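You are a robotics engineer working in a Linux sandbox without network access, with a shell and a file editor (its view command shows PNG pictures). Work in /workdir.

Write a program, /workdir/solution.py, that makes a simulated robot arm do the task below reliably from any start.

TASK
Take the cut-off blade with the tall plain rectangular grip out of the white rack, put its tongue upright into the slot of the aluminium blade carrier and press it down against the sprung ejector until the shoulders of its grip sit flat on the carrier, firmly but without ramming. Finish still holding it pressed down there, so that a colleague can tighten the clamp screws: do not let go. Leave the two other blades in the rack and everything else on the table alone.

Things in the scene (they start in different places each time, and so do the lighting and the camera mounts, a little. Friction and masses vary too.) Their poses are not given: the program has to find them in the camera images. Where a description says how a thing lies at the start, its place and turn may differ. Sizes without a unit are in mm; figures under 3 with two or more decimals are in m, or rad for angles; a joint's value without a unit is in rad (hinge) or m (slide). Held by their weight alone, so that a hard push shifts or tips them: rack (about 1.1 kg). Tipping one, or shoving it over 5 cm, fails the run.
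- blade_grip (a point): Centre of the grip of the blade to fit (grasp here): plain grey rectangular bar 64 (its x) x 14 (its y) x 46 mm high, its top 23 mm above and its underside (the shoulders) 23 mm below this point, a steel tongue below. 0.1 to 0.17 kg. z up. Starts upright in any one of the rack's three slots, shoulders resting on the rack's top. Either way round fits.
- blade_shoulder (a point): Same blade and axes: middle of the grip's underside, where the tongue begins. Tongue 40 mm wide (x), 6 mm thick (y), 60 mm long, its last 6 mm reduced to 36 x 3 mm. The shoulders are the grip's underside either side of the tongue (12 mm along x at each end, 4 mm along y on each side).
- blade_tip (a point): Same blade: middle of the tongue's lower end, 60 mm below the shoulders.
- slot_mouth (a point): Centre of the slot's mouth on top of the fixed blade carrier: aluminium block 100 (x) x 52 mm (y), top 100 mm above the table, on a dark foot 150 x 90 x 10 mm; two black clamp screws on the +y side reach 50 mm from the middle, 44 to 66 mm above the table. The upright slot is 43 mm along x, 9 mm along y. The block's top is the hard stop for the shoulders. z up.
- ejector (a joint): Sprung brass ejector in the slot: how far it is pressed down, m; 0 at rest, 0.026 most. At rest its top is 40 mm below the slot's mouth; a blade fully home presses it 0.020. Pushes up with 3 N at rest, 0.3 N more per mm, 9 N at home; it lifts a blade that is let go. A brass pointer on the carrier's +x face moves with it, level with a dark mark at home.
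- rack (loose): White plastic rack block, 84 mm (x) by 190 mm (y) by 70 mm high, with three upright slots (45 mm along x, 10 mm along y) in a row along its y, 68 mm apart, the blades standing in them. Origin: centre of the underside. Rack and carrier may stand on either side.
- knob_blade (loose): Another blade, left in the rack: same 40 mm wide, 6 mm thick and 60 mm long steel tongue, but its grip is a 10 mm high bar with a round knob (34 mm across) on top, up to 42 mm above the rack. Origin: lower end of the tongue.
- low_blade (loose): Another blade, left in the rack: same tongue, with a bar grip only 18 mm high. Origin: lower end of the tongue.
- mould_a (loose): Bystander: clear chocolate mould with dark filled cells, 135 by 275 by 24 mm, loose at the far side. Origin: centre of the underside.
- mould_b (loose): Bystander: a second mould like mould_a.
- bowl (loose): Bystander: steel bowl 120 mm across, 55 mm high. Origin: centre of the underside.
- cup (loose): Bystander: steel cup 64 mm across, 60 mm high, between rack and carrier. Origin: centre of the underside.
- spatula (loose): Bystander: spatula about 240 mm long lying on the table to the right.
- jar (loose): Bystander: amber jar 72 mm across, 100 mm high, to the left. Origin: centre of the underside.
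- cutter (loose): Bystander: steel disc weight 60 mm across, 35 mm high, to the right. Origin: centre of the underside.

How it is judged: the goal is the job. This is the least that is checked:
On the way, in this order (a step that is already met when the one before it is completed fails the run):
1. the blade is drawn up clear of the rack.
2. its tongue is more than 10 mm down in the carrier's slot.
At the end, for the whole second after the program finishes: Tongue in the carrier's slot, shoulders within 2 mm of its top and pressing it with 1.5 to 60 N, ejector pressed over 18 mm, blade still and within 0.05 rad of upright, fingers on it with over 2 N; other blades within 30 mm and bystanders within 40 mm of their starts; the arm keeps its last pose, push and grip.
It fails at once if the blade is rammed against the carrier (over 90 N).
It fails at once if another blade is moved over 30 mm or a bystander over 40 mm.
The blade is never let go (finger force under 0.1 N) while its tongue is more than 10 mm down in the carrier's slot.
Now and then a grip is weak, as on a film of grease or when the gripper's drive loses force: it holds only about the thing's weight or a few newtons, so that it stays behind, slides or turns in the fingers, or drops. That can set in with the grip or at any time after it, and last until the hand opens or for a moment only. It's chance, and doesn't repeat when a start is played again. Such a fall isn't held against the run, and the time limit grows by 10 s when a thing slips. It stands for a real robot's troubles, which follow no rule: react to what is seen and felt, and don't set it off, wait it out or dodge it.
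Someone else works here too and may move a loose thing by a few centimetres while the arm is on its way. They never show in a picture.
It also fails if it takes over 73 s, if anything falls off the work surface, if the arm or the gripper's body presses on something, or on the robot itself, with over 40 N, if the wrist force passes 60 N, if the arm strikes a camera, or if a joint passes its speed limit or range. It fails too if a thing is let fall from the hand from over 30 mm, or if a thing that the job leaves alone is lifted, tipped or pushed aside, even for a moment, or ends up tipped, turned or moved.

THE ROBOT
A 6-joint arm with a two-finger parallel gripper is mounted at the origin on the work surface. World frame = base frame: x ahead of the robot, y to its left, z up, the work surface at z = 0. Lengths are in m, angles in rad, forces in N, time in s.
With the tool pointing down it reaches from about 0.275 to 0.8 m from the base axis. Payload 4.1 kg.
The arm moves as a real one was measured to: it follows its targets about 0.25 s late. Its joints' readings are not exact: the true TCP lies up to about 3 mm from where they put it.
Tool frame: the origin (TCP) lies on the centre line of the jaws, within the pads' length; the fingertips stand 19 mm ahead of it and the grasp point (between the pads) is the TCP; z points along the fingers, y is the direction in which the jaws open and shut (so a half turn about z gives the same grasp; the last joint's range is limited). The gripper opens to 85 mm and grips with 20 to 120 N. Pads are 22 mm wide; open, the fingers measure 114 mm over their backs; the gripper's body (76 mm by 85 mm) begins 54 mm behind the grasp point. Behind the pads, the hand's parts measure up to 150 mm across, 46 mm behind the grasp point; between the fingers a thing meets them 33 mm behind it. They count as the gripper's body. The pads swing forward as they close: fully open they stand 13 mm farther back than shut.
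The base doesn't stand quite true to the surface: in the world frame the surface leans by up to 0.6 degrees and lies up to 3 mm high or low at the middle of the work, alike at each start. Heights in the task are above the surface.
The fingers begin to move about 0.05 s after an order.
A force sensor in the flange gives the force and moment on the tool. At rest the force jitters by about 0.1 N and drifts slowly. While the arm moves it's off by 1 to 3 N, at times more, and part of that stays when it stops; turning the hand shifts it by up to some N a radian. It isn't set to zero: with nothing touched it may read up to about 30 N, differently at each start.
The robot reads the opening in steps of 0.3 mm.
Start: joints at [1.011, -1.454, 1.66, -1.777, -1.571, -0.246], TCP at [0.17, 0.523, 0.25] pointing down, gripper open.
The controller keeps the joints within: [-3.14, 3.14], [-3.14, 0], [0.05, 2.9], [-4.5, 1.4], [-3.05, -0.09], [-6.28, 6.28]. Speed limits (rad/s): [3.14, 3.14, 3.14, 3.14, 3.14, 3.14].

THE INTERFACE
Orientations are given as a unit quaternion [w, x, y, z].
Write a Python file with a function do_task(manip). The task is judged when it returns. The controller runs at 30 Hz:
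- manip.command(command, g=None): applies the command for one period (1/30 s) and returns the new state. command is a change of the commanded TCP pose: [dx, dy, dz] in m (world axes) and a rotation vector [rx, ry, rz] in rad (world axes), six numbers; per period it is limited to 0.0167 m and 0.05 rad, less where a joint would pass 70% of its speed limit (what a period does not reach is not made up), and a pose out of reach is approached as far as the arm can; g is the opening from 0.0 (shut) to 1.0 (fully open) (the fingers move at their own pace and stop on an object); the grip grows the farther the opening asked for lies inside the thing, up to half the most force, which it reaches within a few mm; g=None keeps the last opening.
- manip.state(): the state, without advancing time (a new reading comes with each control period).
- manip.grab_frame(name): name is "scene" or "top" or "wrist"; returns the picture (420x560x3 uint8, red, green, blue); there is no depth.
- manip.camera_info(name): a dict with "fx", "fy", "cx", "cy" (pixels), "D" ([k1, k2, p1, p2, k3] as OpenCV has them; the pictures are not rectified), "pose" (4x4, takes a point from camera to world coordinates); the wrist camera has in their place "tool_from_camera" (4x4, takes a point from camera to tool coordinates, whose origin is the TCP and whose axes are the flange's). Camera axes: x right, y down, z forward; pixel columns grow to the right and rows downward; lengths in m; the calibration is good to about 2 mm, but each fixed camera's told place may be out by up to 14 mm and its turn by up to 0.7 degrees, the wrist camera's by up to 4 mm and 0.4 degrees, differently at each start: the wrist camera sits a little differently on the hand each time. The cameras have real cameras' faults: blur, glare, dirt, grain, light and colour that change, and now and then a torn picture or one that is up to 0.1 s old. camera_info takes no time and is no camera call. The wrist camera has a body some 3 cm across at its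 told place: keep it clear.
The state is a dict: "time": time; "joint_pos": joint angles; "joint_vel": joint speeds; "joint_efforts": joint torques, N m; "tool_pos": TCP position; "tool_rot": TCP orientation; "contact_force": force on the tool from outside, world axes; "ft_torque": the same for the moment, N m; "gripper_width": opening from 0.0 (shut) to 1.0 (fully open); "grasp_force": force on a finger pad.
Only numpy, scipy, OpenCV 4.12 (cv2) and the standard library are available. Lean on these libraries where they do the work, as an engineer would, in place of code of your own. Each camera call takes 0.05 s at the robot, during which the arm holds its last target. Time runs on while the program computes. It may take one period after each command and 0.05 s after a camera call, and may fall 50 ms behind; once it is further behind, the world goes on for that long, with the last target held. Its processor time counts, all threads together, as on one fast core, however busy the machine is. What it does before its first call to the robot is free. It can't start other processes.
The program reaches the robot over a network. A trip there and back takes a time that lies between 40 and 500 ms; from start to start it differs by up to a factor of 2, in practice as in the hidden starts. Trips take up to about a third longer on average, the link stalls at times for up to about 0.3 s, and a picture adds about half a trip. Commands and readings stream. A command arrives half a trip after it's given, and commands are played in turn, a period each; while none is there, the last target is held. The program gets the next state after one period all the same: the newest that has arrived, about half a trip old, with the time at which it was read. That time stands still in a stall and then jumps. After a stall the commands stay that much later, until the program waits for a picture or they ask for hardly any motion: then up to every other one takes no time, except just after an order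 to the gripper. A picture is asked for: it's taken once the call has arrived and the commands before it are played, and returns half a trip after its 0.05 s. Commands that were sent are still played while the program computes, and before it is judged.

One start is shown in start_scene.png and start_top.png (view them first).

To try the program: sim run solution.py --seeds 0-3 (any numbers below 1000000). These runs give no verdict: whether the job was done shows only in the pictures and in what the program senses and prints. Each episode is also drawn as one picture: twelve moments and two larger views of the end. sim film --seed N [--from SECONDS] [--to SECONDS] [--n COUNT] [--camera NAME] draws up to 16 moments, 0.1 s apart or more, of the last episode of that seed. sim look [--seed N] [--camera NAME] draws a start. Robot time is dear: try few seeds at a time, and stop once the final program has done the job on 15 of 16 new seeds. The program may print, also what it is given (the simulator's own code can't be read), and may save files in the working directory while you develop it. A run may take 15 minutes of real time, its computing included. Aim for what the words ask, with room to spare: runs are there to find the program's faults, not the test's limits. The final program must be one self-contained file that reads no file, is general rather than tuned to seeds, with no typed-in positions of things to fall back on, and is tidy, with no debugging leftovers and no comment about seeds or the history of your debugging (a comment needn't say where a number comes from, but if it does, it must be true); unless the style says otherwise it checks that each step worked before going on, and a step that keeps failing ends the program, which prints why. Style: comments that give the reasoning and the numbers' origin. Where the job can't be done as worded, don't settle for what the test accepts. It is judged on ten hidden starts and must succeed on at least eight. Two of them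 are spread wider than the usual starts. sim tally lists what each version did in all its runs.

View /workdir/start_scene.png

View /workdir/start_top.png

```bash
cd /workdir; ls -la; sim --help; nproc; python3 -V
```

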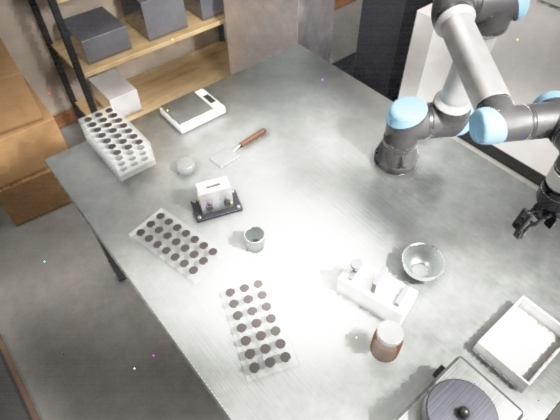

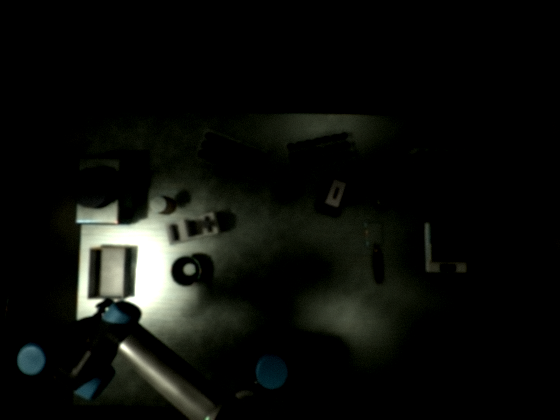

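```text
total 408
drwxr-xr-x  3 agent agent   4096 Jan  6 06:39 .
drwxr-xr-x 23 root  root    4096 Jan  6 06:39 ..
drwxr-xr-x  2 agent agent   4096 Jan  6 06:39 pics
-rw-r--r--  1 agent agent 289226 Jan  1  1970 start_scene.png
-rw-r--r--  1 agent agent 110990 Jan  1  1970 start_top.png
usage: sim [-h] {run,look,film,tally} ...

positional arguments:
  {run,look,film,tally}

options:
  -h, --help            show this help message and exit
4
Python 3.13.15
```

```bash
cd /workdir; sim run --help; sim look --help; sim film --help; sim tally --help; ls pics; for s in 0 1 2; do sim look --seed $s; done; python3 -c "import cv2,scipy,numpy;print(cv2.__version__,scipy.__version__,numpy.__version__)"; pip list 2>/dev/null
```

```text
usage: sim run [-h] [--seeds SEEDS] [--film] program

positional arguments:
  program

options:
  -h, --help     show this help message and exit
  --seeds SEEDS
  --film
usage: sim look [-h] [--seed SEED] [--camera CAMERA]

options:
  -h, --help       show this help message and exit
  --seed SEED
  --camera CAMERA
usage: sim film [-h] [--seed SEED] [--from START] [--to STOP] [--n N]
                [--camera CAMERA]

options:
  -h, --help       show this help message and exit
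  --seed SEED
  --from START
  --to STOP
  --n N
  --camera CAMERA
usage: sim tally [-h] [program]

positional arguments:
  program

options:
  -h, --help  show this help message and exit
picture: /workdir/pics/look_1.png
picture: /workdir/pics/look_2.png
picture: /workdir/pics/look_3.png
4.12.0 1.16.1 2.3.5
```

View /workdir/pics/look_1.png

View /workdir/pics/look_2.png

View /workdir/pics/look_3.png

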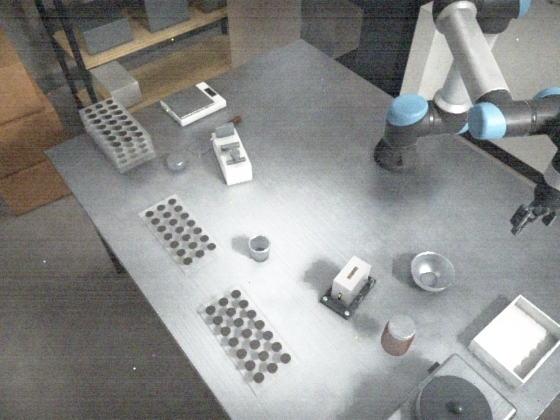

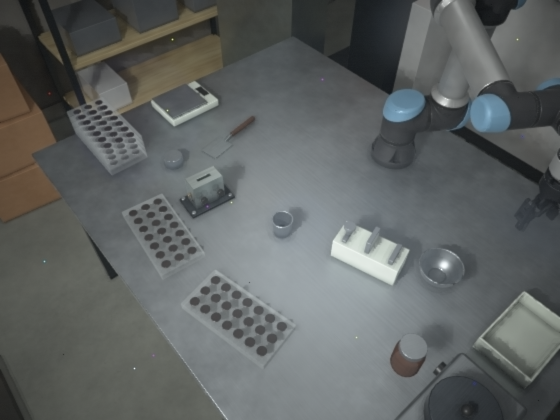

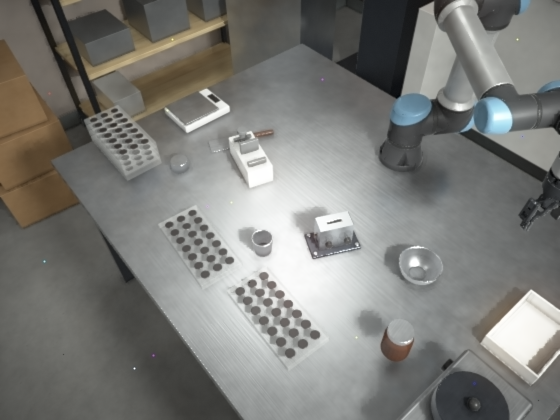

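```bash
cd /workdir; mkdir -p d; cat > probe.py <<'E'
import numpy as np, cv2, pickle, time, os
from scipy.spatial.transform import Rotation as R
def do_task(m):
    np.set_printoptions(precision=4,suppress=True)
    for c in ('scene','top','wrist'): print(c,m.camera_info(c))
    s=m.state(); print(s)
    print(os.getcwd())
    for c in ('scene','top','wrist'):
        im=m.grab_frame(c); cv2.imwrite(f'd/p_{c}.png',im[...,::-1]); print(m.state()['time'])
    p=np.array(s['tool_pos']); 
    goal=np.array([.45,.15,.33])
    n=50
    for i in range(n):
        s=m.command(list((goal-p)/n)+[0,0,0]); 
        if i%5==0: print(s['time'],s['tool_pos'],s['contact_force'])
    for i in range(30):
        s=m.command([0]*6); 
        if i%2==0:print(s['time'],s['tool_pos'],s['contact_force'])
    im=m.grab_frame('wrist'); cv2.imwrite(f'd/p_wrist2.png',im[...,::-1]); print(m.state())
E
sim run probe.py --seeds 0
```

```text
seed 0: ran (4.83 s)
  peaks (forces smoothed over 0.04 s; joint_speed as a share of its limit): {'wrist_N': 1.26, 'joint_speed': 0.2}
  printed:
    scene {'fx': 467.80125, 'fy': 467.80125, 'cx': 279.5, 'cy': 209.5, 'D': array([0., 0., 0., 0., 0.]), 'pose': array([[-0.776 ,  0.4771, -0.4126,  1.064 ],
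           [ 0.6307,  0.5956, -0.4975,  0.6781],
           [ 0.0083, -0.6463, -0.7631,  1.138 ],
           [ 0.    ,  0.    ,  0.    ,  1.    ]])}
    top {'fx': 304.71000000000004, 'fy': 304.71000000000004, 'cx': 283.5833333333333, 'cy': 213.18666666666667, 'D': array([0., 0., 0., 0., 0.]), 'pose': array([[-0.013 , -0.9982,  0.0581,  0.4533],
           [-0.9999,  0.0124, -0.0119, -0.0162],
           [ 0.0112, -0.0582, -0.9982,  1.2278],
           [ 0.    ,  0.    ,  0.    ,  1.    ]])}
    wrist {'fx': 298.46250000000003, 'fy': 295.75, 'cx': 279.5, 'cy': 209.5, 'D': array([-0.1828,  0.02  ,  0.    ,  0.    ,  0.    ]), 'tool_from_camera': array([[-0.0006, -0.9561, -0.2932,  0.0738],
           [ 1.    , -0.0007, -0.    ,  0.012 ],
           [-0.0002, -0.2932,  0.9561, -0.1237],
           [ 0.    ,  0.    ,  0.    ,  1.    ]])}
    {'time': 0.0, 'joint_pos': array([ 1.0109, -1.4535,  1.66  , -1.7773, -1.5708, -0.2461]), 'joint_vel': array([ 0.002 , -0.0004, -0.0032, -0.0016, -0.0028, -0.0006]), 'joint_efforts': array([  0.0095, -27.3667, -22.7345,  -2.5702,  -0.0046,   0.016 ]), 'tool_pos': array([0.1698, 0.5231, 0.2503]), 'tool_rot': array([ 0.    ,  0.8089,  0.5879, -0.    ]), 'contact_force': array([  4.2871,   7.7868, -13.0139]), 'ft_torque': array([ 0.1978, -0.2512, -0.0846]), 'grasp_force': 0.0, 'gripper_width': 1.0004683840749415}
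    /workdir
    0.15
    0.3667
    0.5583
    0.6083 [0.1698 0.5231 0.2503] [  4.4129   7.8237 -12.7525]
    0.7667 [0.17   0.5228 0.2504] [  2.7991   8.6342 -12.66  ]
    0.925 [0.1782 0.5121 0.2527] [  3.5815   8.388  -14.2639]
    1.1167 [0.1999 0.4843 0.2588] [  2.7821   9.2557 -13.4202]
    1.275 [0.2243 0.4527 0.2658] [  3.1331   8.1492 -12.9773]
    1.4333 [0.2504 0.4185 0.2731] [  4.2909   7.0676 -13.5982]
    1.6 [0.2783 0.3816 0.281 ] [  4.1458   9.5221 -13.1708]
    1.775 [0.3076 0.3426 0.2892] [  3.4747   9.3727 -13.6428]
    1.925 [0.3328 0.3092 0.2963] [  5.5438   8.6275 -13.4174]
    2.1083 [0.3635 0.2683 0.305 ] [  4.0836   8.6631 -13.1426]
    2.275 [0.3914 0.2311 0.3129] [  4.5729   8.94   -12.5761]
    2.3417 [0.4026 0.2162 0.3162] [  4.6272   9.1416 -13.5673]
    2.3917 [0.4109 0.2051 0.3186] [  3.3999   7.2642 -13.9946]
    2.4833 [0.4261 0.1849 0.3229] [  4.1296   6.8652 -13.7782]
    2.5417 [0.4339 0.1741 0.3251] [  3.1766   6.9272 -12.9371]
    2.6167 [0.4407 0.1642 0.3271] [  4.5793   7.3365 -13.2105]
    2.675 [0.444  0.1592 0.3281] [  4.5551   8.0644 -13.4153]
    2.75 [0.4467 0.1552 0.3289] [  4.2672   8.1251 -13.6231]
    2.8 [0.4477 0.1535 0.3293] [  4.5825   7.722  -13.7266]
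    2.8833 [0.4488 0.1518 0.3296] [  4.2213   7.6029 -13.2066]
    2.9417 [0.4493 0.1511 0.3298] [  4.9082   8.4449 -13.1239]
    3.0167 [0.4496 0.1506 0.3299] [  3.9837   7.7877 -13.1274]
    3.075 [0.4498 0.1504 0.3299] [  4.7769   8.4409 -13.552 ]
    3.1417 [0.4499 0.1502 0.3299] [  4.6642   8.0536 -13.5874]
    3.2167 [0.4499 0.1501 0.33  ] [  4.6198   8.0074 -13.3191]
    {'time': 3.4833, 'joint_pos': array([ 0.0354, -1.6579,  1.663 , -1.5759, -1.5708, -1.2216]), 'joint_vel': array([-0.0014,  0.0002, -0.0017, -0.001 ,  0.0003, -0.0016]), 'joint_efforts': array([  0.1966, -18.9871, -23.0574,  -2.4536,   0.041 ,  -0.0317]), 'tool_pos': array([0.45, 0.15, 0.33]), 'tool_rot': array([-0.    ,  0.8089,  0.5879,  0.    ]), 'contact_force': array([  4.2511,   8.1074, -13.2731]), 'ft_torque': array([ 0.2074, -0.2597, -0.0891]), 'grasp_force': 0.0, 'gripper_width': 1.0004683840749415}
seed 0 drawn, picture: /workdir/pics/film_1_0.png
1 run
```

View /workdir/d/p_wrist2.png

View /workdir/d/p_top.png

View /workdir/pics/film_1_0.png

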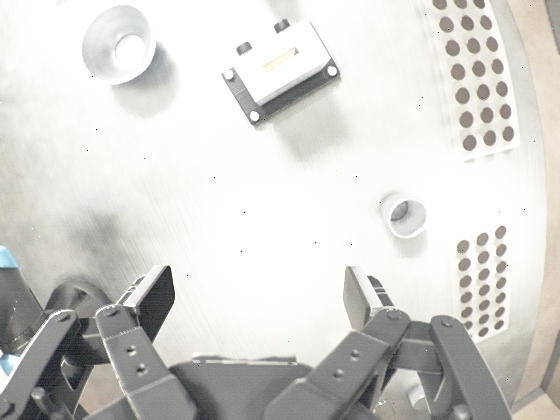

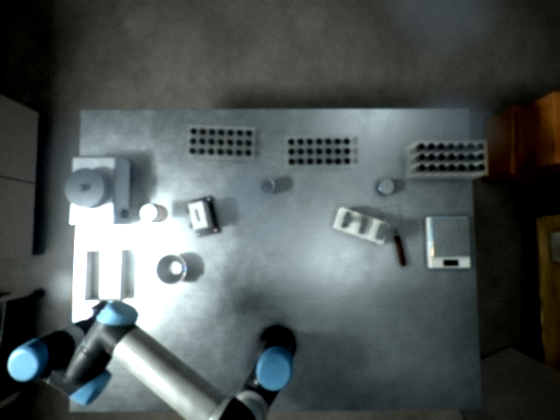

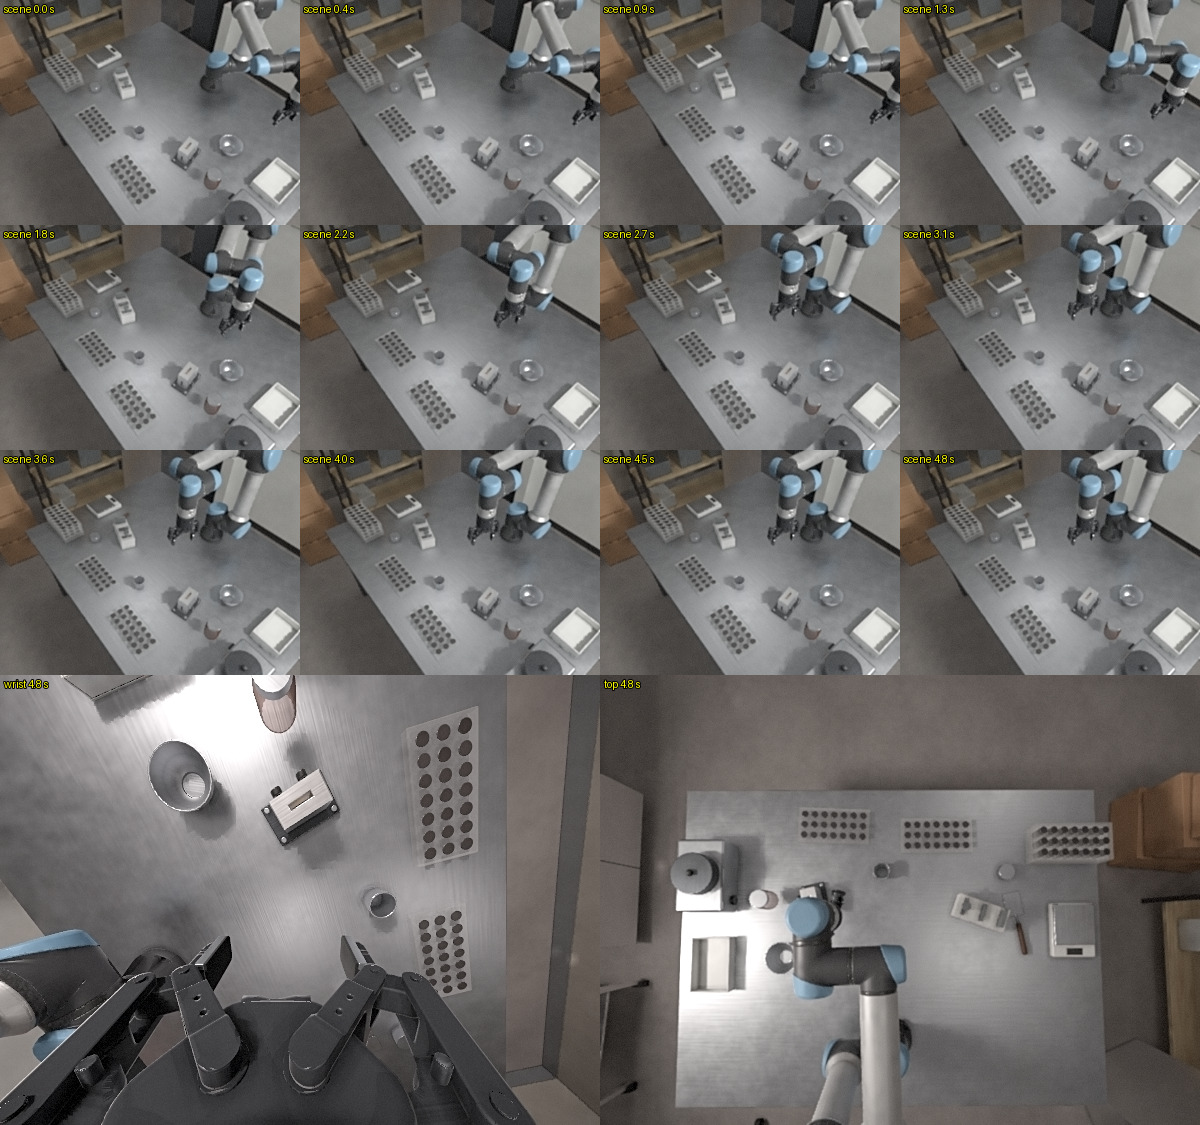

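```bash
cd /workdir; cat > collect.py <<'E'
import numpy as np, cv2, pickle, time, os
from scipy.spatial.transform import Rotation as R
def down(yaw): return R.from_euler('z',yaw)*R.from_euler('x',np.pi)
def do_task(m):
    s=m.state(); p=np.array(s['tool_pos']); q=s['tool_rot']; r=R.from_quat(q,scalar_first=True)
    out=[]
    def shot(c):
        im=m.grab_frame(c); out.append((c,im,m.camera_info(c),m.state()))
    shot('scene'); shot('top')
    for goal,yaw in (([.46,.24,.27],0),([.46,0,.40],0),([.46,-.24,.27],0)):
        goal=np.array(goal); rv=(down(yaw)*r.inv()).as_rotvec()
        n=int(max(np.linalg.norm(goal-p)/.009,np.linalg.norm(rv)/.03))+1
        w=np.diff(0.5-0.5*np.cos(np.linspace(0,np.pi,n+1)))
        for a in w: m.command(list((goal-p)*a)+list(rv*a),0.5)
        p=goal; r=down(yaw)
        for i in range(22): s=m.command([0]*6)
        shot('wrist'); print(m.state()['time'],m.state()['tool_pos'])
    name='d/s_%d.pkl'%(time.time_ns()%10**12); pickle.dump(out,open(name,'wb')); print('SAVED',name)
E
sim run collect.py --seeds 0-7 > log.txt; cat > ren.py <<'E'
import re,sys,os
seed=None
for l in open('log.txt'):
    m=re.match(r'seed (\d+): ',l)
    if m: seed=m.group(1)
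    m=re.search(r'SAVED (\S+)',l)
    if m and os.path.exists(m.group(1)): os.rename(m.group(1),f'd/{sys.argv[1]}{seed}.pkl')
E
python3 ren.py a; head -20 log.txt; grep ran log.txt
cat > mont.py <<'E'
import pickle,cv2,numpy as np,sys
rows=[]
for f in sys.argv[2:]:
    o=pickle.load(open(f,'rb')); rows.append(np.hstack([o[i][1] for i in (2,3,4)]))
cv2.imwrite(sys.argv[1],np.vstack(rows)[...,::-1])
E
python3 mont.py m1.png d/a[0-3].pkl;python3 mont.py m2.png d/a[4-7].pkl
```

View /workdir/m1.png

View /workdir/m2.png

```text
seed 0: ran (8.24 s)
  peaks (forces smoothed over 0.04 s; joint_speed as a share of its limit): {'wrist_N': 1.18, 'joint_speed': 0.26}
  printed:
    2.8917 [0.45996796 0.24004099 0.27000155]
    4.8583 [4.60002543e-01 6.72645636e-05 3.99966569e-01]
    6.9 [ 0.46000053 -0.23994989  0.27002407]
    SAVED d/s_796921148851.pkl
seed 1: ran (8.1 s)
  peaks (forces smoothed over 0.04 s; joint_speed as a share of its limit): {'wrist_N': 1.19, 'joint_speed': 0.26}
  printed:
    2.8083 [0.45997199 0.24002957 0.26999433]
    4.7667 [4.60007983e-01 7.11288072e-05 3.99956008e-01]
    6.75 [ 0.46000404 -0.23994093  0.27002614]
    SAVED d/s_798194861566.pkl
seed 2: ran (8.41 s, 0.05 s of it while the program computed)
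  peaks (forces smoothed over 0.04 s; joint_speed as a share of its limit): {'wrist_N': 1.19, 'joint_speed': 0.26}
  printed:
    2.9667 [0.45997209 0.24003575 0.26999553]
    5.075 [4.60006166e-01 2.75226993e-05 3.99984993e-01]
    7.0583 [ 0.46000741 -0.23993988  0.27003336]
seed 0: ran (8.24 s)
seed 1: ran (8.1 s)
seed 2: ran (8.41 s, 0.05 s of it while the program computed)
seed 3: ran (8.23 s, 0.05 s of it while the program computed)
seed 4: ran (8.47 s)
seed 5: ran (8.86 s, 0.06 s of it while the program computed)
seed 6: ran (8.32 s)
seed 7: ran (8.31 s)
```

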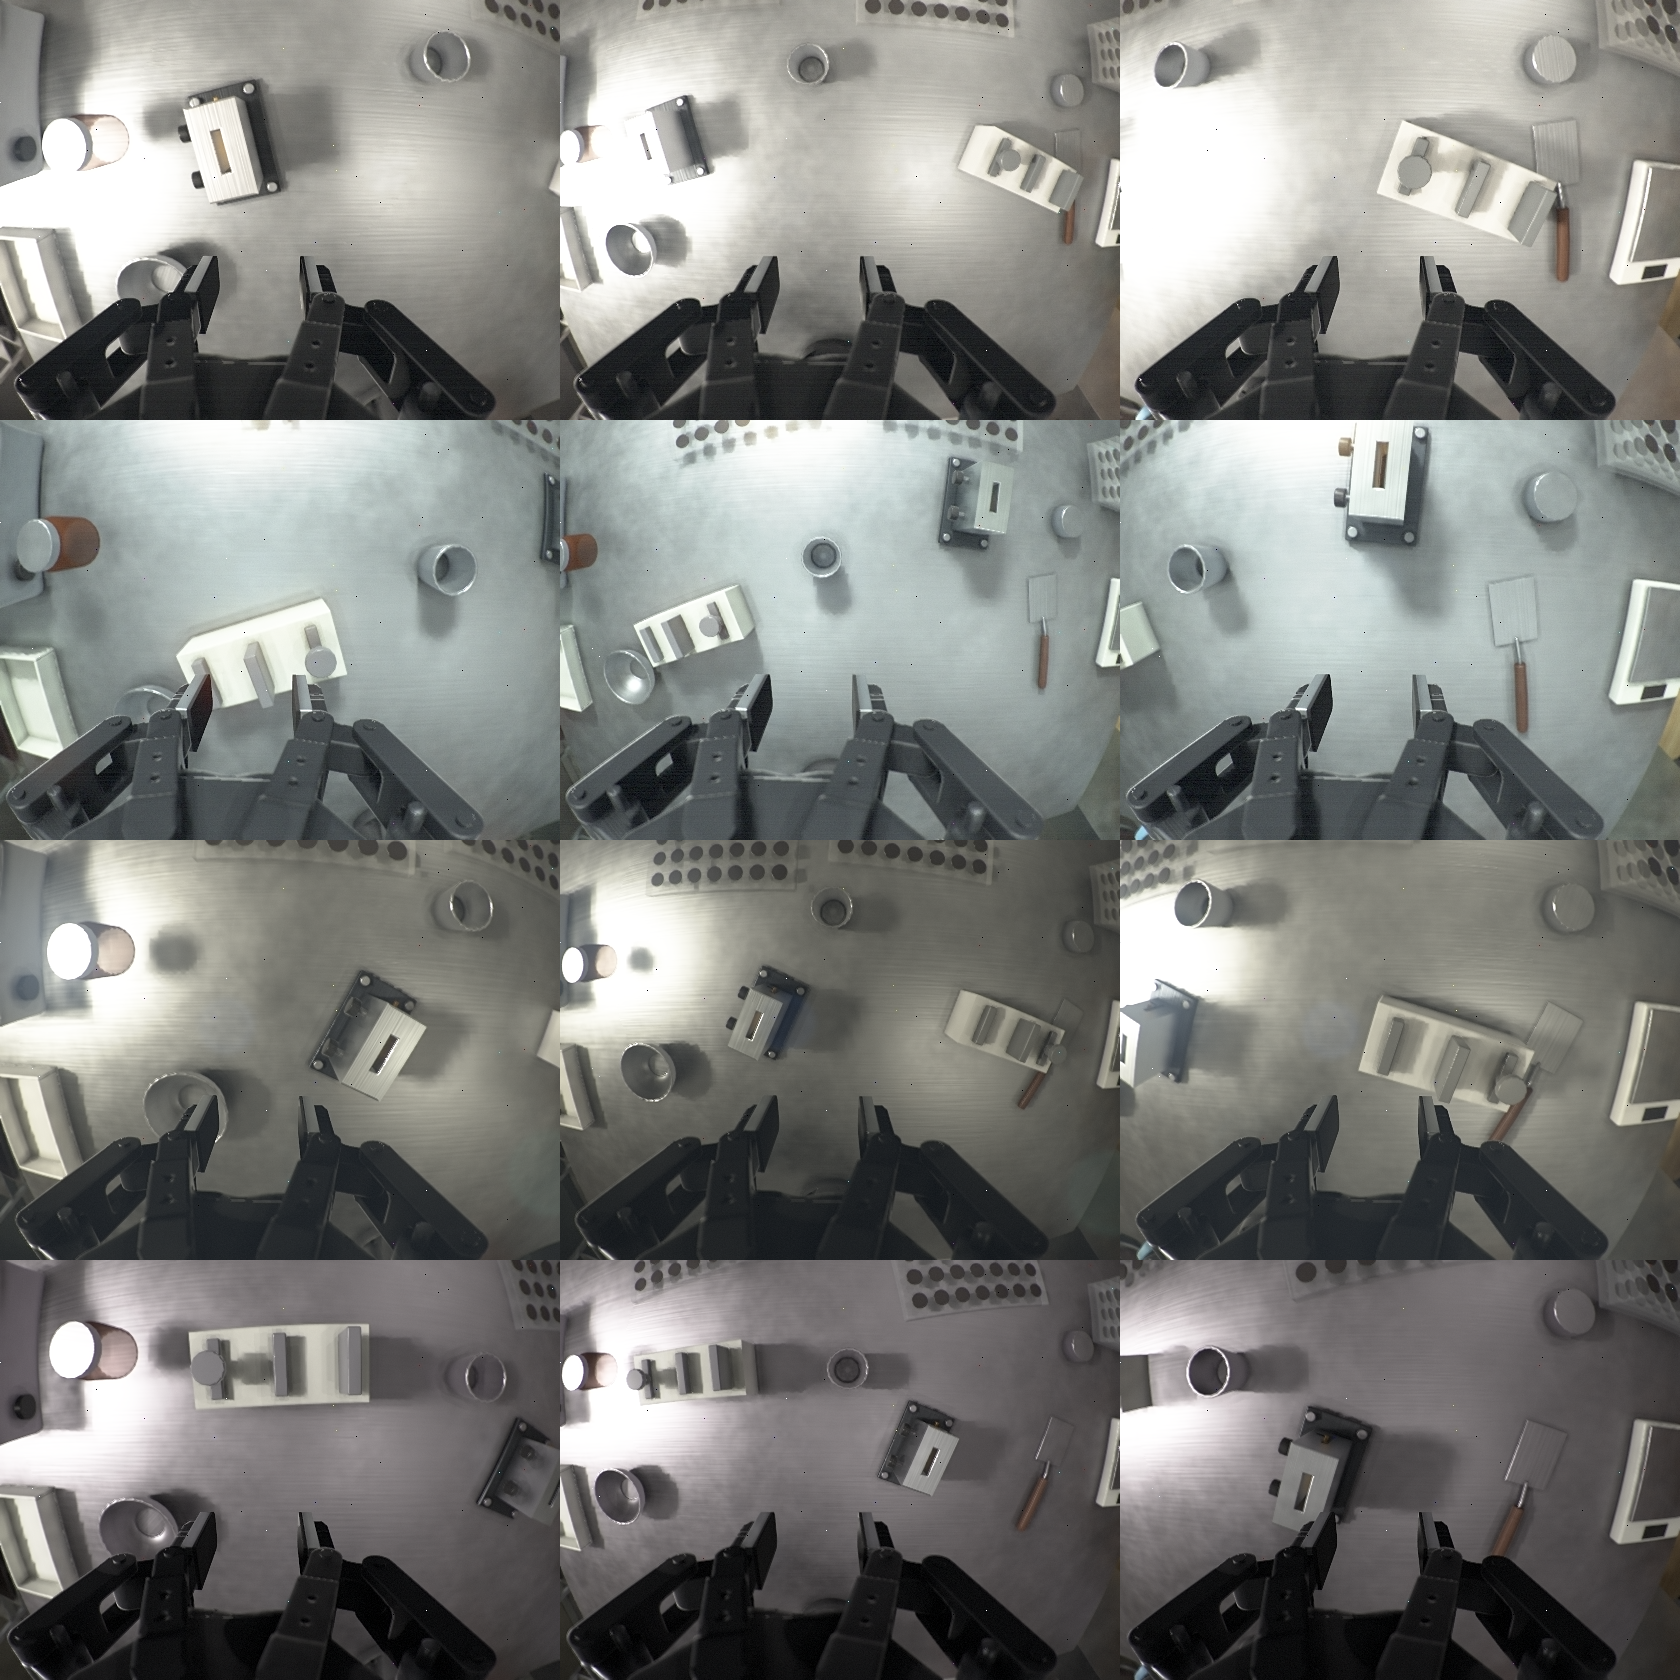

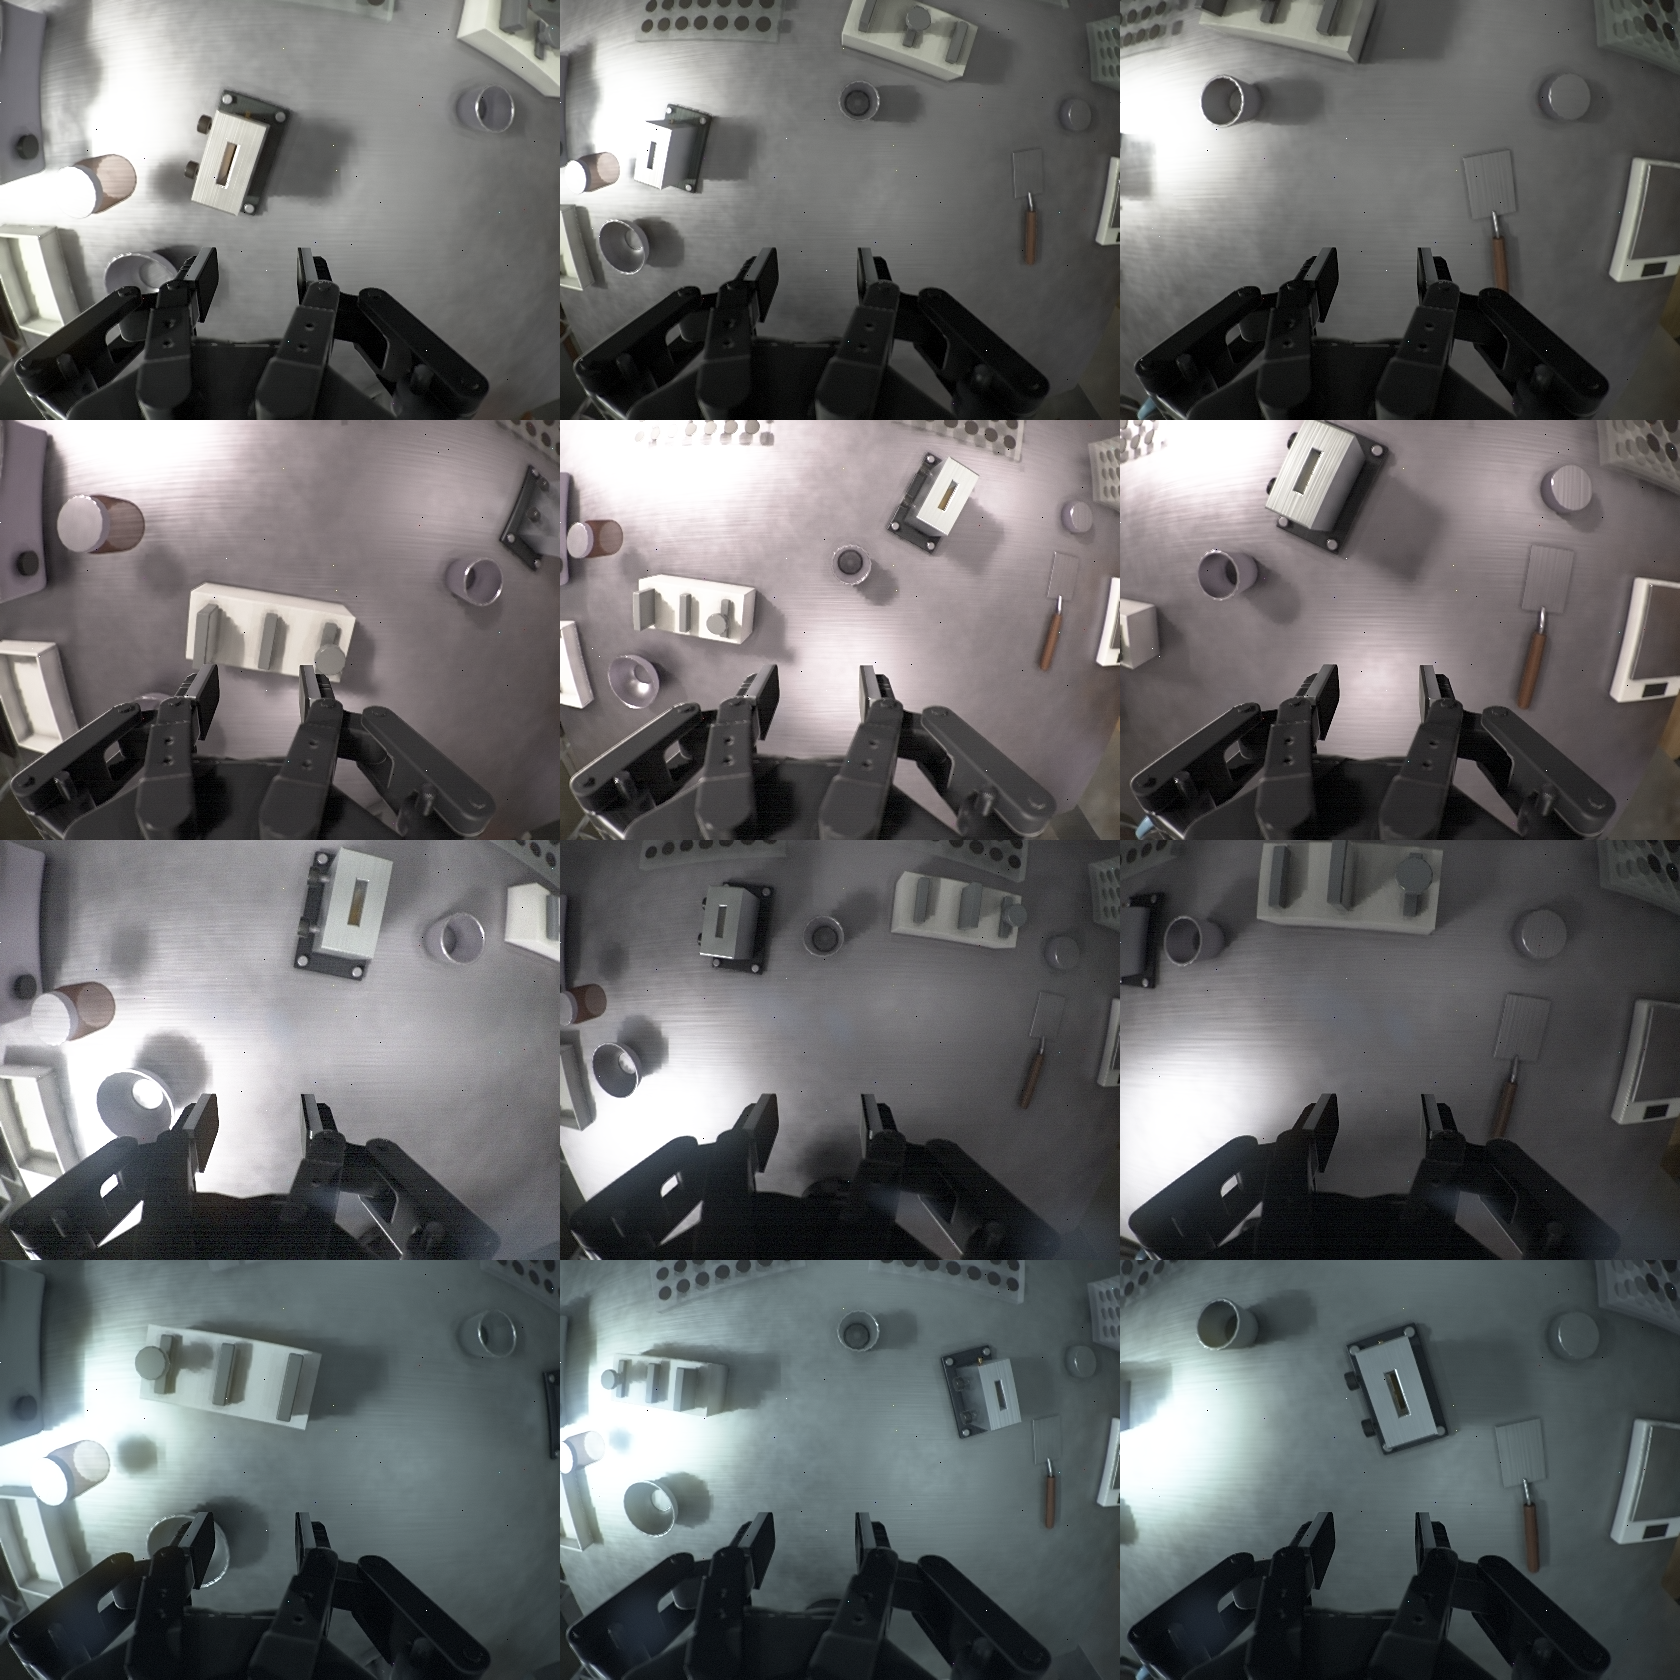

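```bash
cd /workdir; cat > vis.py <<'E'
import itertools
from dataclasses import dataclass

import cv2
import numpy as np
from scipy import fft
from scipy.optimize import least_squares
from scipy.spatial.transform import Rotation

MM = 1e-3


# ---------------------------------------------------------------- geometry

def pose(xyz=(0, 0, 0), rotvec=(0, 0, 0)):
    T = np.eye(4)
    T[:3, :3] = cv2.Rodrigues(np.array(rotvec, float))[0]
    T[:3, 3] = xyz
    return T


def shift(x=0.0, y=0.0, z=0.0):
    return pose((x, y, z))


def turn(yaw):
    return pose(rotvec=(0, 0, yaw))


def rotvec_of(T):
    return Rotation.from_matrix(T[:3, :3]).as_rotvec()


def yaw_of(T):
    return np.arctan2(T[1, 0], T[0, 0])


def apply(T, points):
    return points @ T[:3, :3].T + T[:3, 3]


inv = np.linalg.inv


# ------------------------------------------------------------ edge models

def box(sx, sy, z0, z1, x=0.0, y=0.0):
    """Lower and upper corner (m) of a box given in mm."""
    return np.array([[x - sx / 2, y - sy / 2, z0], [x + sx / 2, y + sy / 2, z1]]) * MM


def outline(sx, sy, z, y=0.0):
    """The four sides (m) of a level rectangle given in mm."""
    c = np.array([[-sx, -sy], [sx, -sy], [sx, sy], [-sx, sy]]) / 2 + [0, y]
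    c = np.c_[c, np.full(4, z)] * MM
    return list(zip(c, np.roll(c, -1, axis=0)))


def box_edges(sx, sy, z0, z1):
    low, high = outline(sx, sy, z0), outline(sx, sy, z1)
    return low + high + [(a[0], b[0]) for a, b in zip(low, high)]


def circle(diameter, z):
    a = np.linspace(0, 2 * np.pi, 24, endpoint=False)
    c = np.c_[np.cos(a) * diameter / 2, np.sin(a) * diameter / 2, np.full(len(a), z)] * MM
    return list(zip(c, np.roll(c, -1, axis=0)))


class Model:
    """Points along a thing's edges, the edges' directions, and boxes that block the view."""

    def __init__(self, edges, solids, step):
        points, tangents = [], []
        for a, b in edges:
            length = np.linalg.norm(b - a)
            n = max(1, round(length / step))
            points.append(a + np.outer((np.arange(n) + 0.5) / n, b - a))
            tangents.append(np.tile((b - a) / length, (n, 1)))
        self.points, self.tangents = np.vstack(points), np.vstack(tangents)
        self.solids = np.array(solids)


SLOT_YS = (-68, 0, 68)
CARRIER = Model(
    box_edges(100, 52, -90, 0) + outline(150, 90, -90) + 2 * outline(43, 9, 0),
    [box(100, 52, -90, 0), box(150, 90, -100, -90)], 4 * MM)
RACK = Model(
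    box_edges(84, 190, -70, 0) + [e for y in SLOT_YS for e in outline(64, 14, 0, y)],
    [box(84, 190, -70, 0)] + [box(64, 14, 0, 10, y=y) for y in SLOT_YS], 5 * MM)
BLADE = Model(box_edges(64, 14, 0, 46), [box(64, 14, 0, 46)], 2 * MM)
LOW_BLADE = Model(box_edges(64, 14, 0, 18), [box(64, 14, 0, 18)], 2 * MM)
KNOB_BLADE = Model(box_edges(64, 14, 0, 10) + circle(34, 42),
                   [box(64, 14, 0, 10), box(32, 18, 20, 42), box(18, 32, 20, 42)], 2 * MM)


def hand_solids(opening):
    """Boxes round the two fingers and the gripper's body, in the tool frame."""
    gap = opening / MM / 2 - 2
    sides = [b for s in (-1, 1) for b in (box(28, 24, -20, 22, y=s * (gap + 12)),
                                          box(44, 60, -60, -18, y=s * (gap + 30)))]
    return np.array(sides + [box(80, 90, -130, -50)])


def hidden(points, eye, solids):
    """Which points have one of the boxes between them and the eye (slab test)."""
    ray = (eye - points)[:, None, :] + 1e-12
    skin = 0.2 * MM  # so that a box does not hide its own visible edges
    a = (solids[:, 0] + skin - points[:, None]) / ray
    b = (solids[:, 1] - skin - points[:, None]) / ray
    enter, leave = np.minimum(a, b).max(2), np.maximum(a, b).min(2)
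    return ((enter < leave) & (leave > 0) & (enter < 1)).any(1)


# ------------------------------------------------------------------ vision

class View:
    """One wrist picture with the hand's pose and opening when it was taken."""

    def __init__(self, image, info, tool, opening):
        self.image, self.info, self.tool = image, info, tool
        self.hand = hand_solids(opening)
        grey = cv2.cvtColor(image, cv2.COLOR_RGB2GRAY).astype(np.float32)
        self.grey = cv2.GaussianBlur(grey, (0, 0), 0.7)
        # Contrast is taken relative to the local brightness, so exposure hardly matters.
        level = cv2.GaussianBlur(grey, (0, 0), 6) + 25
        self.gradient = np.dstack([cv2.Scharr(self.grey, -1, 1, 0), cv2.Scharr(self.grey, -1, 0, 1)]
                                  ) / (32 * level[..., None])

    def project(self, points):
        """Pixels of points in the camera frame."""
        c = self.info
        xy = points[:, :2] / np.maximum(points[:, 2:], 1e-3)
        r2 = (xy ** 2).sum(1, keepdims=True)
        return xy * (1 + r2 * (c["D"][0] + r2 * c["D"][1])) * [c["fx"], c["fy"]] + [c["cx"], c["cy"]]

    def inside(self, pixels, margin=4):
        h, w = self.grey.shape
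        return ((pixels > margin) & (pixels < [w - 1 - margin, h - 1 - margin])).all(1)

    def slope(self, pixels, normals, offsets):
        """Brightness slope across each edge point, at the given offsets along its normal."""
        at = (pixels[:, None] + normals[:, None] * offsets[None, :, None]).astype(np.float32)
        g = cv2.remap(self.gradient, at, None, cv2.INTER_LINEAR)
        across = np.abs((g * normals[:, None]).sum(2))
        along = np.abs(g[..., 0] * normals[:, 1:] - g[..., 1] * normals[:, :1])
        return np.maximum(across - 0.5 * along, 0)


EDGE = 0.02  # relative brightness slope per pixel that counts as half an edge


@dataclass
class Body:
    """A model at a pose: in the world, or in the tool frame if it is held."""
    model: Model
    T: np.ndarray
    held: bool = False

    def in_tool(self, view, T=None):
        T = self.T if T is None else T
        return T if self.held else inv(view.tool) @ T


def visible_edges(body, view, camera, others=()):
    """The body's edge points in sight: model points, their pixels and the pixels' normals."""
    T = body.in_tool(view)
    in_tool = apply(T, body.model.points)
    seen = ~hidden(in_tool, camera[:3, 3], view.hand)
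    for b in (body, *others):
        back = inv(b.in_tool(view))
        seen &= ~hidden(apply(back, in_tool), apply(back, camera[:3, 3]), b.model.solids)
    to_camera = inv(camera) @ T
    pixels = view.project(apply(to_camera, body.model.points))
    along = view.project(apply(to_camera, body.model.points + MM * body.model.tangents)) - pixels
    length = np.linalg.norm(along, axis=1)
    # An edge that points at the camera shrinks to a dot and has no usable direction.
    seen &= view.inside(pixels) & (length > 0.25 * length.max())
    normals = along[seen, ::-1] * [1, -1] / length[seen, None]
    return body.model.points[seen], pixels[seen], normals


def support(body, view, camera, others=()):
    """0 to 1: how well the picture shows edges where the body should have them."""
    points, pixels, normals = visible_edges(body, view, camera, others)
    if len(points) < 20:
        return 0.0
    s = view.slope(pixels, normals, np.array([-2.0, -0.7, 0, 0.7, 2.0]))
    on = s[:, 1:4].max(1)
    peaked = on > np.maximum(s[:, 0], s[:, 4])
    return float(np.mean(peaked * on ** 2 / (on ** 2 + EDGE ** 2)))


def match_edges(body, view, camera, reach, others):
    """For each edge point in sight, the best picture edge within `reach` pixels."""
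    points, pixels, normals = visible_edges(body, view, camera, others)
    if not len(points):
        return points, pixels, normals, np.zeros(0)
    offsets = np.arange(-reach - 1, reach + 1.1, 1.0)
    s = view.slope(pixels, normals, offsets)
    left, mid, right = s[:, :-2], s[:, 1:-1], s[:, 2:]
    merit = (mid >= left) * (mid > right) * mid / (mid + 2 * EDGE) * np.exp(-0.5 * (offsets[1:-1] / reach) ** 2)
    rows, best = np.arange(len(s)), merit.argmax(1)
    left, mid, right = left[rows, best], mid[rows, best], right[rows, best]
    vertex = np.clip(0.5 * (right - left) / np.maximum(2 * mid - left - right, 1e-9), -0.5, 0.5)
    found = pixels + normals * (offsets[best + 1] + vertex)[:, None]
    weight = (merit[rows, best] > 0) * mid ** 2 / (mid ** 2 + EDGE ** 2)
    return points, found, normals, weight


def fit(body, views, camera, sigma, reaches, camera_sigma=None, others=(), prior=None, camera_prior=None):
    """Move the body (and the camera on the hand, if camera_sigma is given) onto the pictures' edges.

    sigma: how far the body may stray from `prior`, along and about its own axes; 0 holds an axis.
    Returns the fitted body and camera pose.
    """
    sigma = np.r_[sigma, np.zeros(6) if camera_sigma is None else camera_sigma]
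    free = sigma > 0
    start = body.T if prior is None else prior
    camera_start = camera

    def poses(u):
        d = np.zeros(12)
        d[free] = u * sigma[free]
        return start @ pose(d[:3], d[3:6]), camera_start @ pose(d[6:9], d[9:])

    d = inv(start) @ body.T
    u = np.r_[d[:3, 3], rotvec_of(d), np.zeros(6)][free] / sigma[free]
    for reach in reaches:
        matches = [match_edges(body, v, camera, reach, others) for v in views]
        soft = max(0.6, reach / 3)

        def residuals(u):
            T, cam = poses(u)
            out = [u]
            for v, (points, found, normals, weight) in zip(views, matches):
                e = ((v.project(apply(inv(cam) @ body.in_tool(v, T), points)) - found) * normals).sum(1)
                # Cauchy loss against shadows and glare. Neighbouring points err alike,
                # so each counts as a measurement good to only 1.5 pixels.
                out.append(np.sign(e) * soft * np.sqrt(weight * np.log1p((e / soft) ** 2)) / 1.5)
            return np.concatenate(out)

        u = least_squares(residuals, u, method="lm", max_nfev=4, ftol=1e-3, x_scale=1.0).x
        T, camera = poses(u)
        body = Body(body.model, T, body.held)
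    return body, camera


CARRIER_PLAN = [(0.100, outline(100, 52, 0) + 2 * outline(43, 9, 0)), (0.010, outline(150, 90, 0))]
RACK_PLAN = [(0.070, outline(84, 190, 0)), (0.0, outline(84, 190, 0)),
             (0.076, [e for y in SLOT_YS for e in outline(64, 14, 0, y)])]


def candidates(view, camera, plan, centre, half, count, yaws=np.radians(np.arange(-90, 90, 5))):
    """Likely (x, y, yaw) of a thing in a window of the table.

    The picture is laid flat at each height of the plan, and its edge directions (as doubled
    angles, so that dark-to-light and light-to-dark agree) are correlated with the outlines there.
    """
    cell = 3 * MM
    shape = [fft.next_fast_len(int(2 * (h + 0.1) / cell)) for h in half]
    axes = [c + (np.arange(n) - n // 2) * cell for c, n in zip(centre, shape)]
    X, Y = np.meshgrid(*axes, indexing="ij")
    to_camera = inv(view.tool @ camera)
    layers = []
    for z, edges in plan:
        world = np.c_[X.ravel(), Y.ravel(), np.full(X.size, z)]
        pixels = view.project(apply(to_camera, world))
        flat = cv2.remap(view.grey, pixels.reshape(*shape, 2).astype(np.float32), None,
                         cv2.INTER_LINEAR, borderMode=cv2.BORDER_REPLICATE)
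        flat = np.log(flat + 25)
        g = (cv2.Sobel(flat, -1, 0, 1) + 1j * cv2.Sobel(flat, -1, 1, 0)) / 8
        field = g ** 2 / (np.abs(g) ** 2 + (1.5 * EDGE) ** 2) * view.inside(pixels).reshape(shape)
        layers.append((fft.fft2(field.astype(np.complex64)), Model(edges, [], cell)))
    scores = []
    for yaw in yaws:
        total = 0
        for spectrum, m in layers:
            p, t = apply(turn(yaw), m.points), apply(turn(yaw), m.tangents)
            kernel = np.zeros(shape, np.complex64)
            np.add.at(kernel, tuple(np.round(p[:, :2] / cell).astype(int).T), -(t[:, 0] + 1j * t[:, 1]) ** 2)
            total = total + spectrum * fft.fft2(kernel).conj()
        scores.append(fft.ifft2(total).real)
    scores = np.array(scores)
    best, which = scores.max(0), scores.argmax(0)
    peak = (best == cv2.dilate(best, np.ones((9, 9), np.uint8)))
    peak &= (np.abs(X - centre[0]) < half[0]) & (np.abs(Y - centre[1]) < half[1])
    order = np.argsort(-best[peak])[:count]
    return np.c_[X[peak], Y[peak], yaws[which[peak]]][order]


def locate(view, camera, model, plan, centre, half, count=4):
    """Candidates fitted with the whole model: (support, body), best first."""
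    found = []
    for x, y, yaw in candidates(view, camera, plan, centre, half, count):
        body = Body(model, pose((x, y, plan[0][0]), (0, 0, yaw)))
        body, _ = fit(body, [view], camera, [0.01, 0.01, 0.004, 0, 0, 0.1], (4, 2))
        found.append((support(body, view, camera), body))
    return sorted(found, key=lambda f: -f[0])
E
cat > dbg.py <<'E'
from vis import *
import pickle,time
np.set_printoptions(precision=4,suppress=True,linewidth=160)
def tp(s):
    T=np.eye(4);T[:3,:3]=Rotation.from_quat(s['tool_rot'],scalar_first=True).as_matrix();T[:3,3]=s['tool_pos'];return T
def mk(o): return View(o[1],o[2],tp(o[3]),o[3]['gripper_width']*.085)
def draw(v,cam,bodies,k=1):
    im=cv2.resize(v.image[...,::-1],None,fx=k,fy=k,interpolation=cv2.INTER_CUBIC)
    for b,c in zip(bodies,itertools.cycle([(0,0,255),(0,200,0),(255,0,0),(0,200,255),(255,0,255)])):
        for p in visible_edges(b,v,cam,[o for o in bodies if o is not b])[1]:
            cv2.circle(im,tuple(np.round((p+.5)*k-.5).astype(int)),0 if k==1 else 1,c,-1)
    return im
E
cat > t1.py <<'E'
from dbg import *
ims=[]
for s in range(8):
    o=pickle.load(open(f'd/a{s}.pkl','rb')); v=mk(o[3]); cam=o[3][2]['tool_from_camera']; bs=[]
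    for M,P in((CARRIER,CARRIER_PLAN),(RACK,RACK_PLAN)):
        t=time.process_time(); f=locate(v,cam,M,P,(.55,0),(.27,.48)); 
        print(s,np.array([a for a,b in f]),f[0][1].T[:3,3],np.degrees(yaw_of(f[0][1].T)).round(),round(time.process_time()-t,2)); bs.append(f[0][1])
    ims.append(draw(v,cam,bs)[:300])
cv2.imwrite('m1.png',np.vstack([np.hstack(ims[i:i+2]) for i in range(0,8,2)]))
E
OMP_NUM_THREADS=1 python3 t1.py
```

View /workdir/m1.png

```text
0 [0.4865 0.3404 0.3037 0.1393] [0.508 0.285 0.1  ] 15.0 1.75
0 [0.4891 0.4268 0.4072 0.3888] [ 0.463 -0.324  0.07 ] -20.0 0.52
1 [0.7427 0.4011 0.3099 0.2961] [ 0.6033 -0.2308  0.1039] -5.0 0.42
1 [0.4483 0.3767 0.3255 0.3234] [0.4   0.228 0.07 ] 20.0 0.61
2 [0.7106 0.3592 0.2775 0.268 ] [0.442 0.114 0.1  ] -25.0 3.18
2 [0.5043 0.344  0.3334 0.2262] [ 0.418 -0.309  0.07 ] -15.0 0.9
3 [0.7016 0.3142 0.303  0.2629] [ 0.418 -0.147  0.1  ] -20.0 3.09
3 [0.4161 0.3756 0.3377 0.3044] [0.5549 0.1727 0.067 ] 2.0 0.47
4 [0.6725 0.3961 0.2263 0.2244] [0.493 0.276 0.1  ] -20.0 0.63
4 [0.5418 0.3625 0.3434 0.2882] [ 0.673 -0.114  0.07 ] -15.0 0.62
5 [0.6514 0.2968 0.2956 0.2454] [ 0.601 -0.162  0.1  ] -25.0 0.49
5 [0.7062 0.333  0.3114 0.2957] [0.427 0.237 0.07 ] -10.0 0.42
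6 [0.7387 0.3686 0.2173 0.1758] [0.592 0.153 0.1  ] -10.0 0.48
6 [0.4883 0.4574 0.4308 0.3913] [ 0.6133 -0.2317  0.0689] -5.0 0.58
7 [0.7589 0.3813 0.3581 0.3541] [ 0.52  -0.249  0.1  ] 15.0 0.55
7 [0.4302 0.422  0.3932 0.255 ] [0.541 0.291 0.07 ] -10.0 0.6
```

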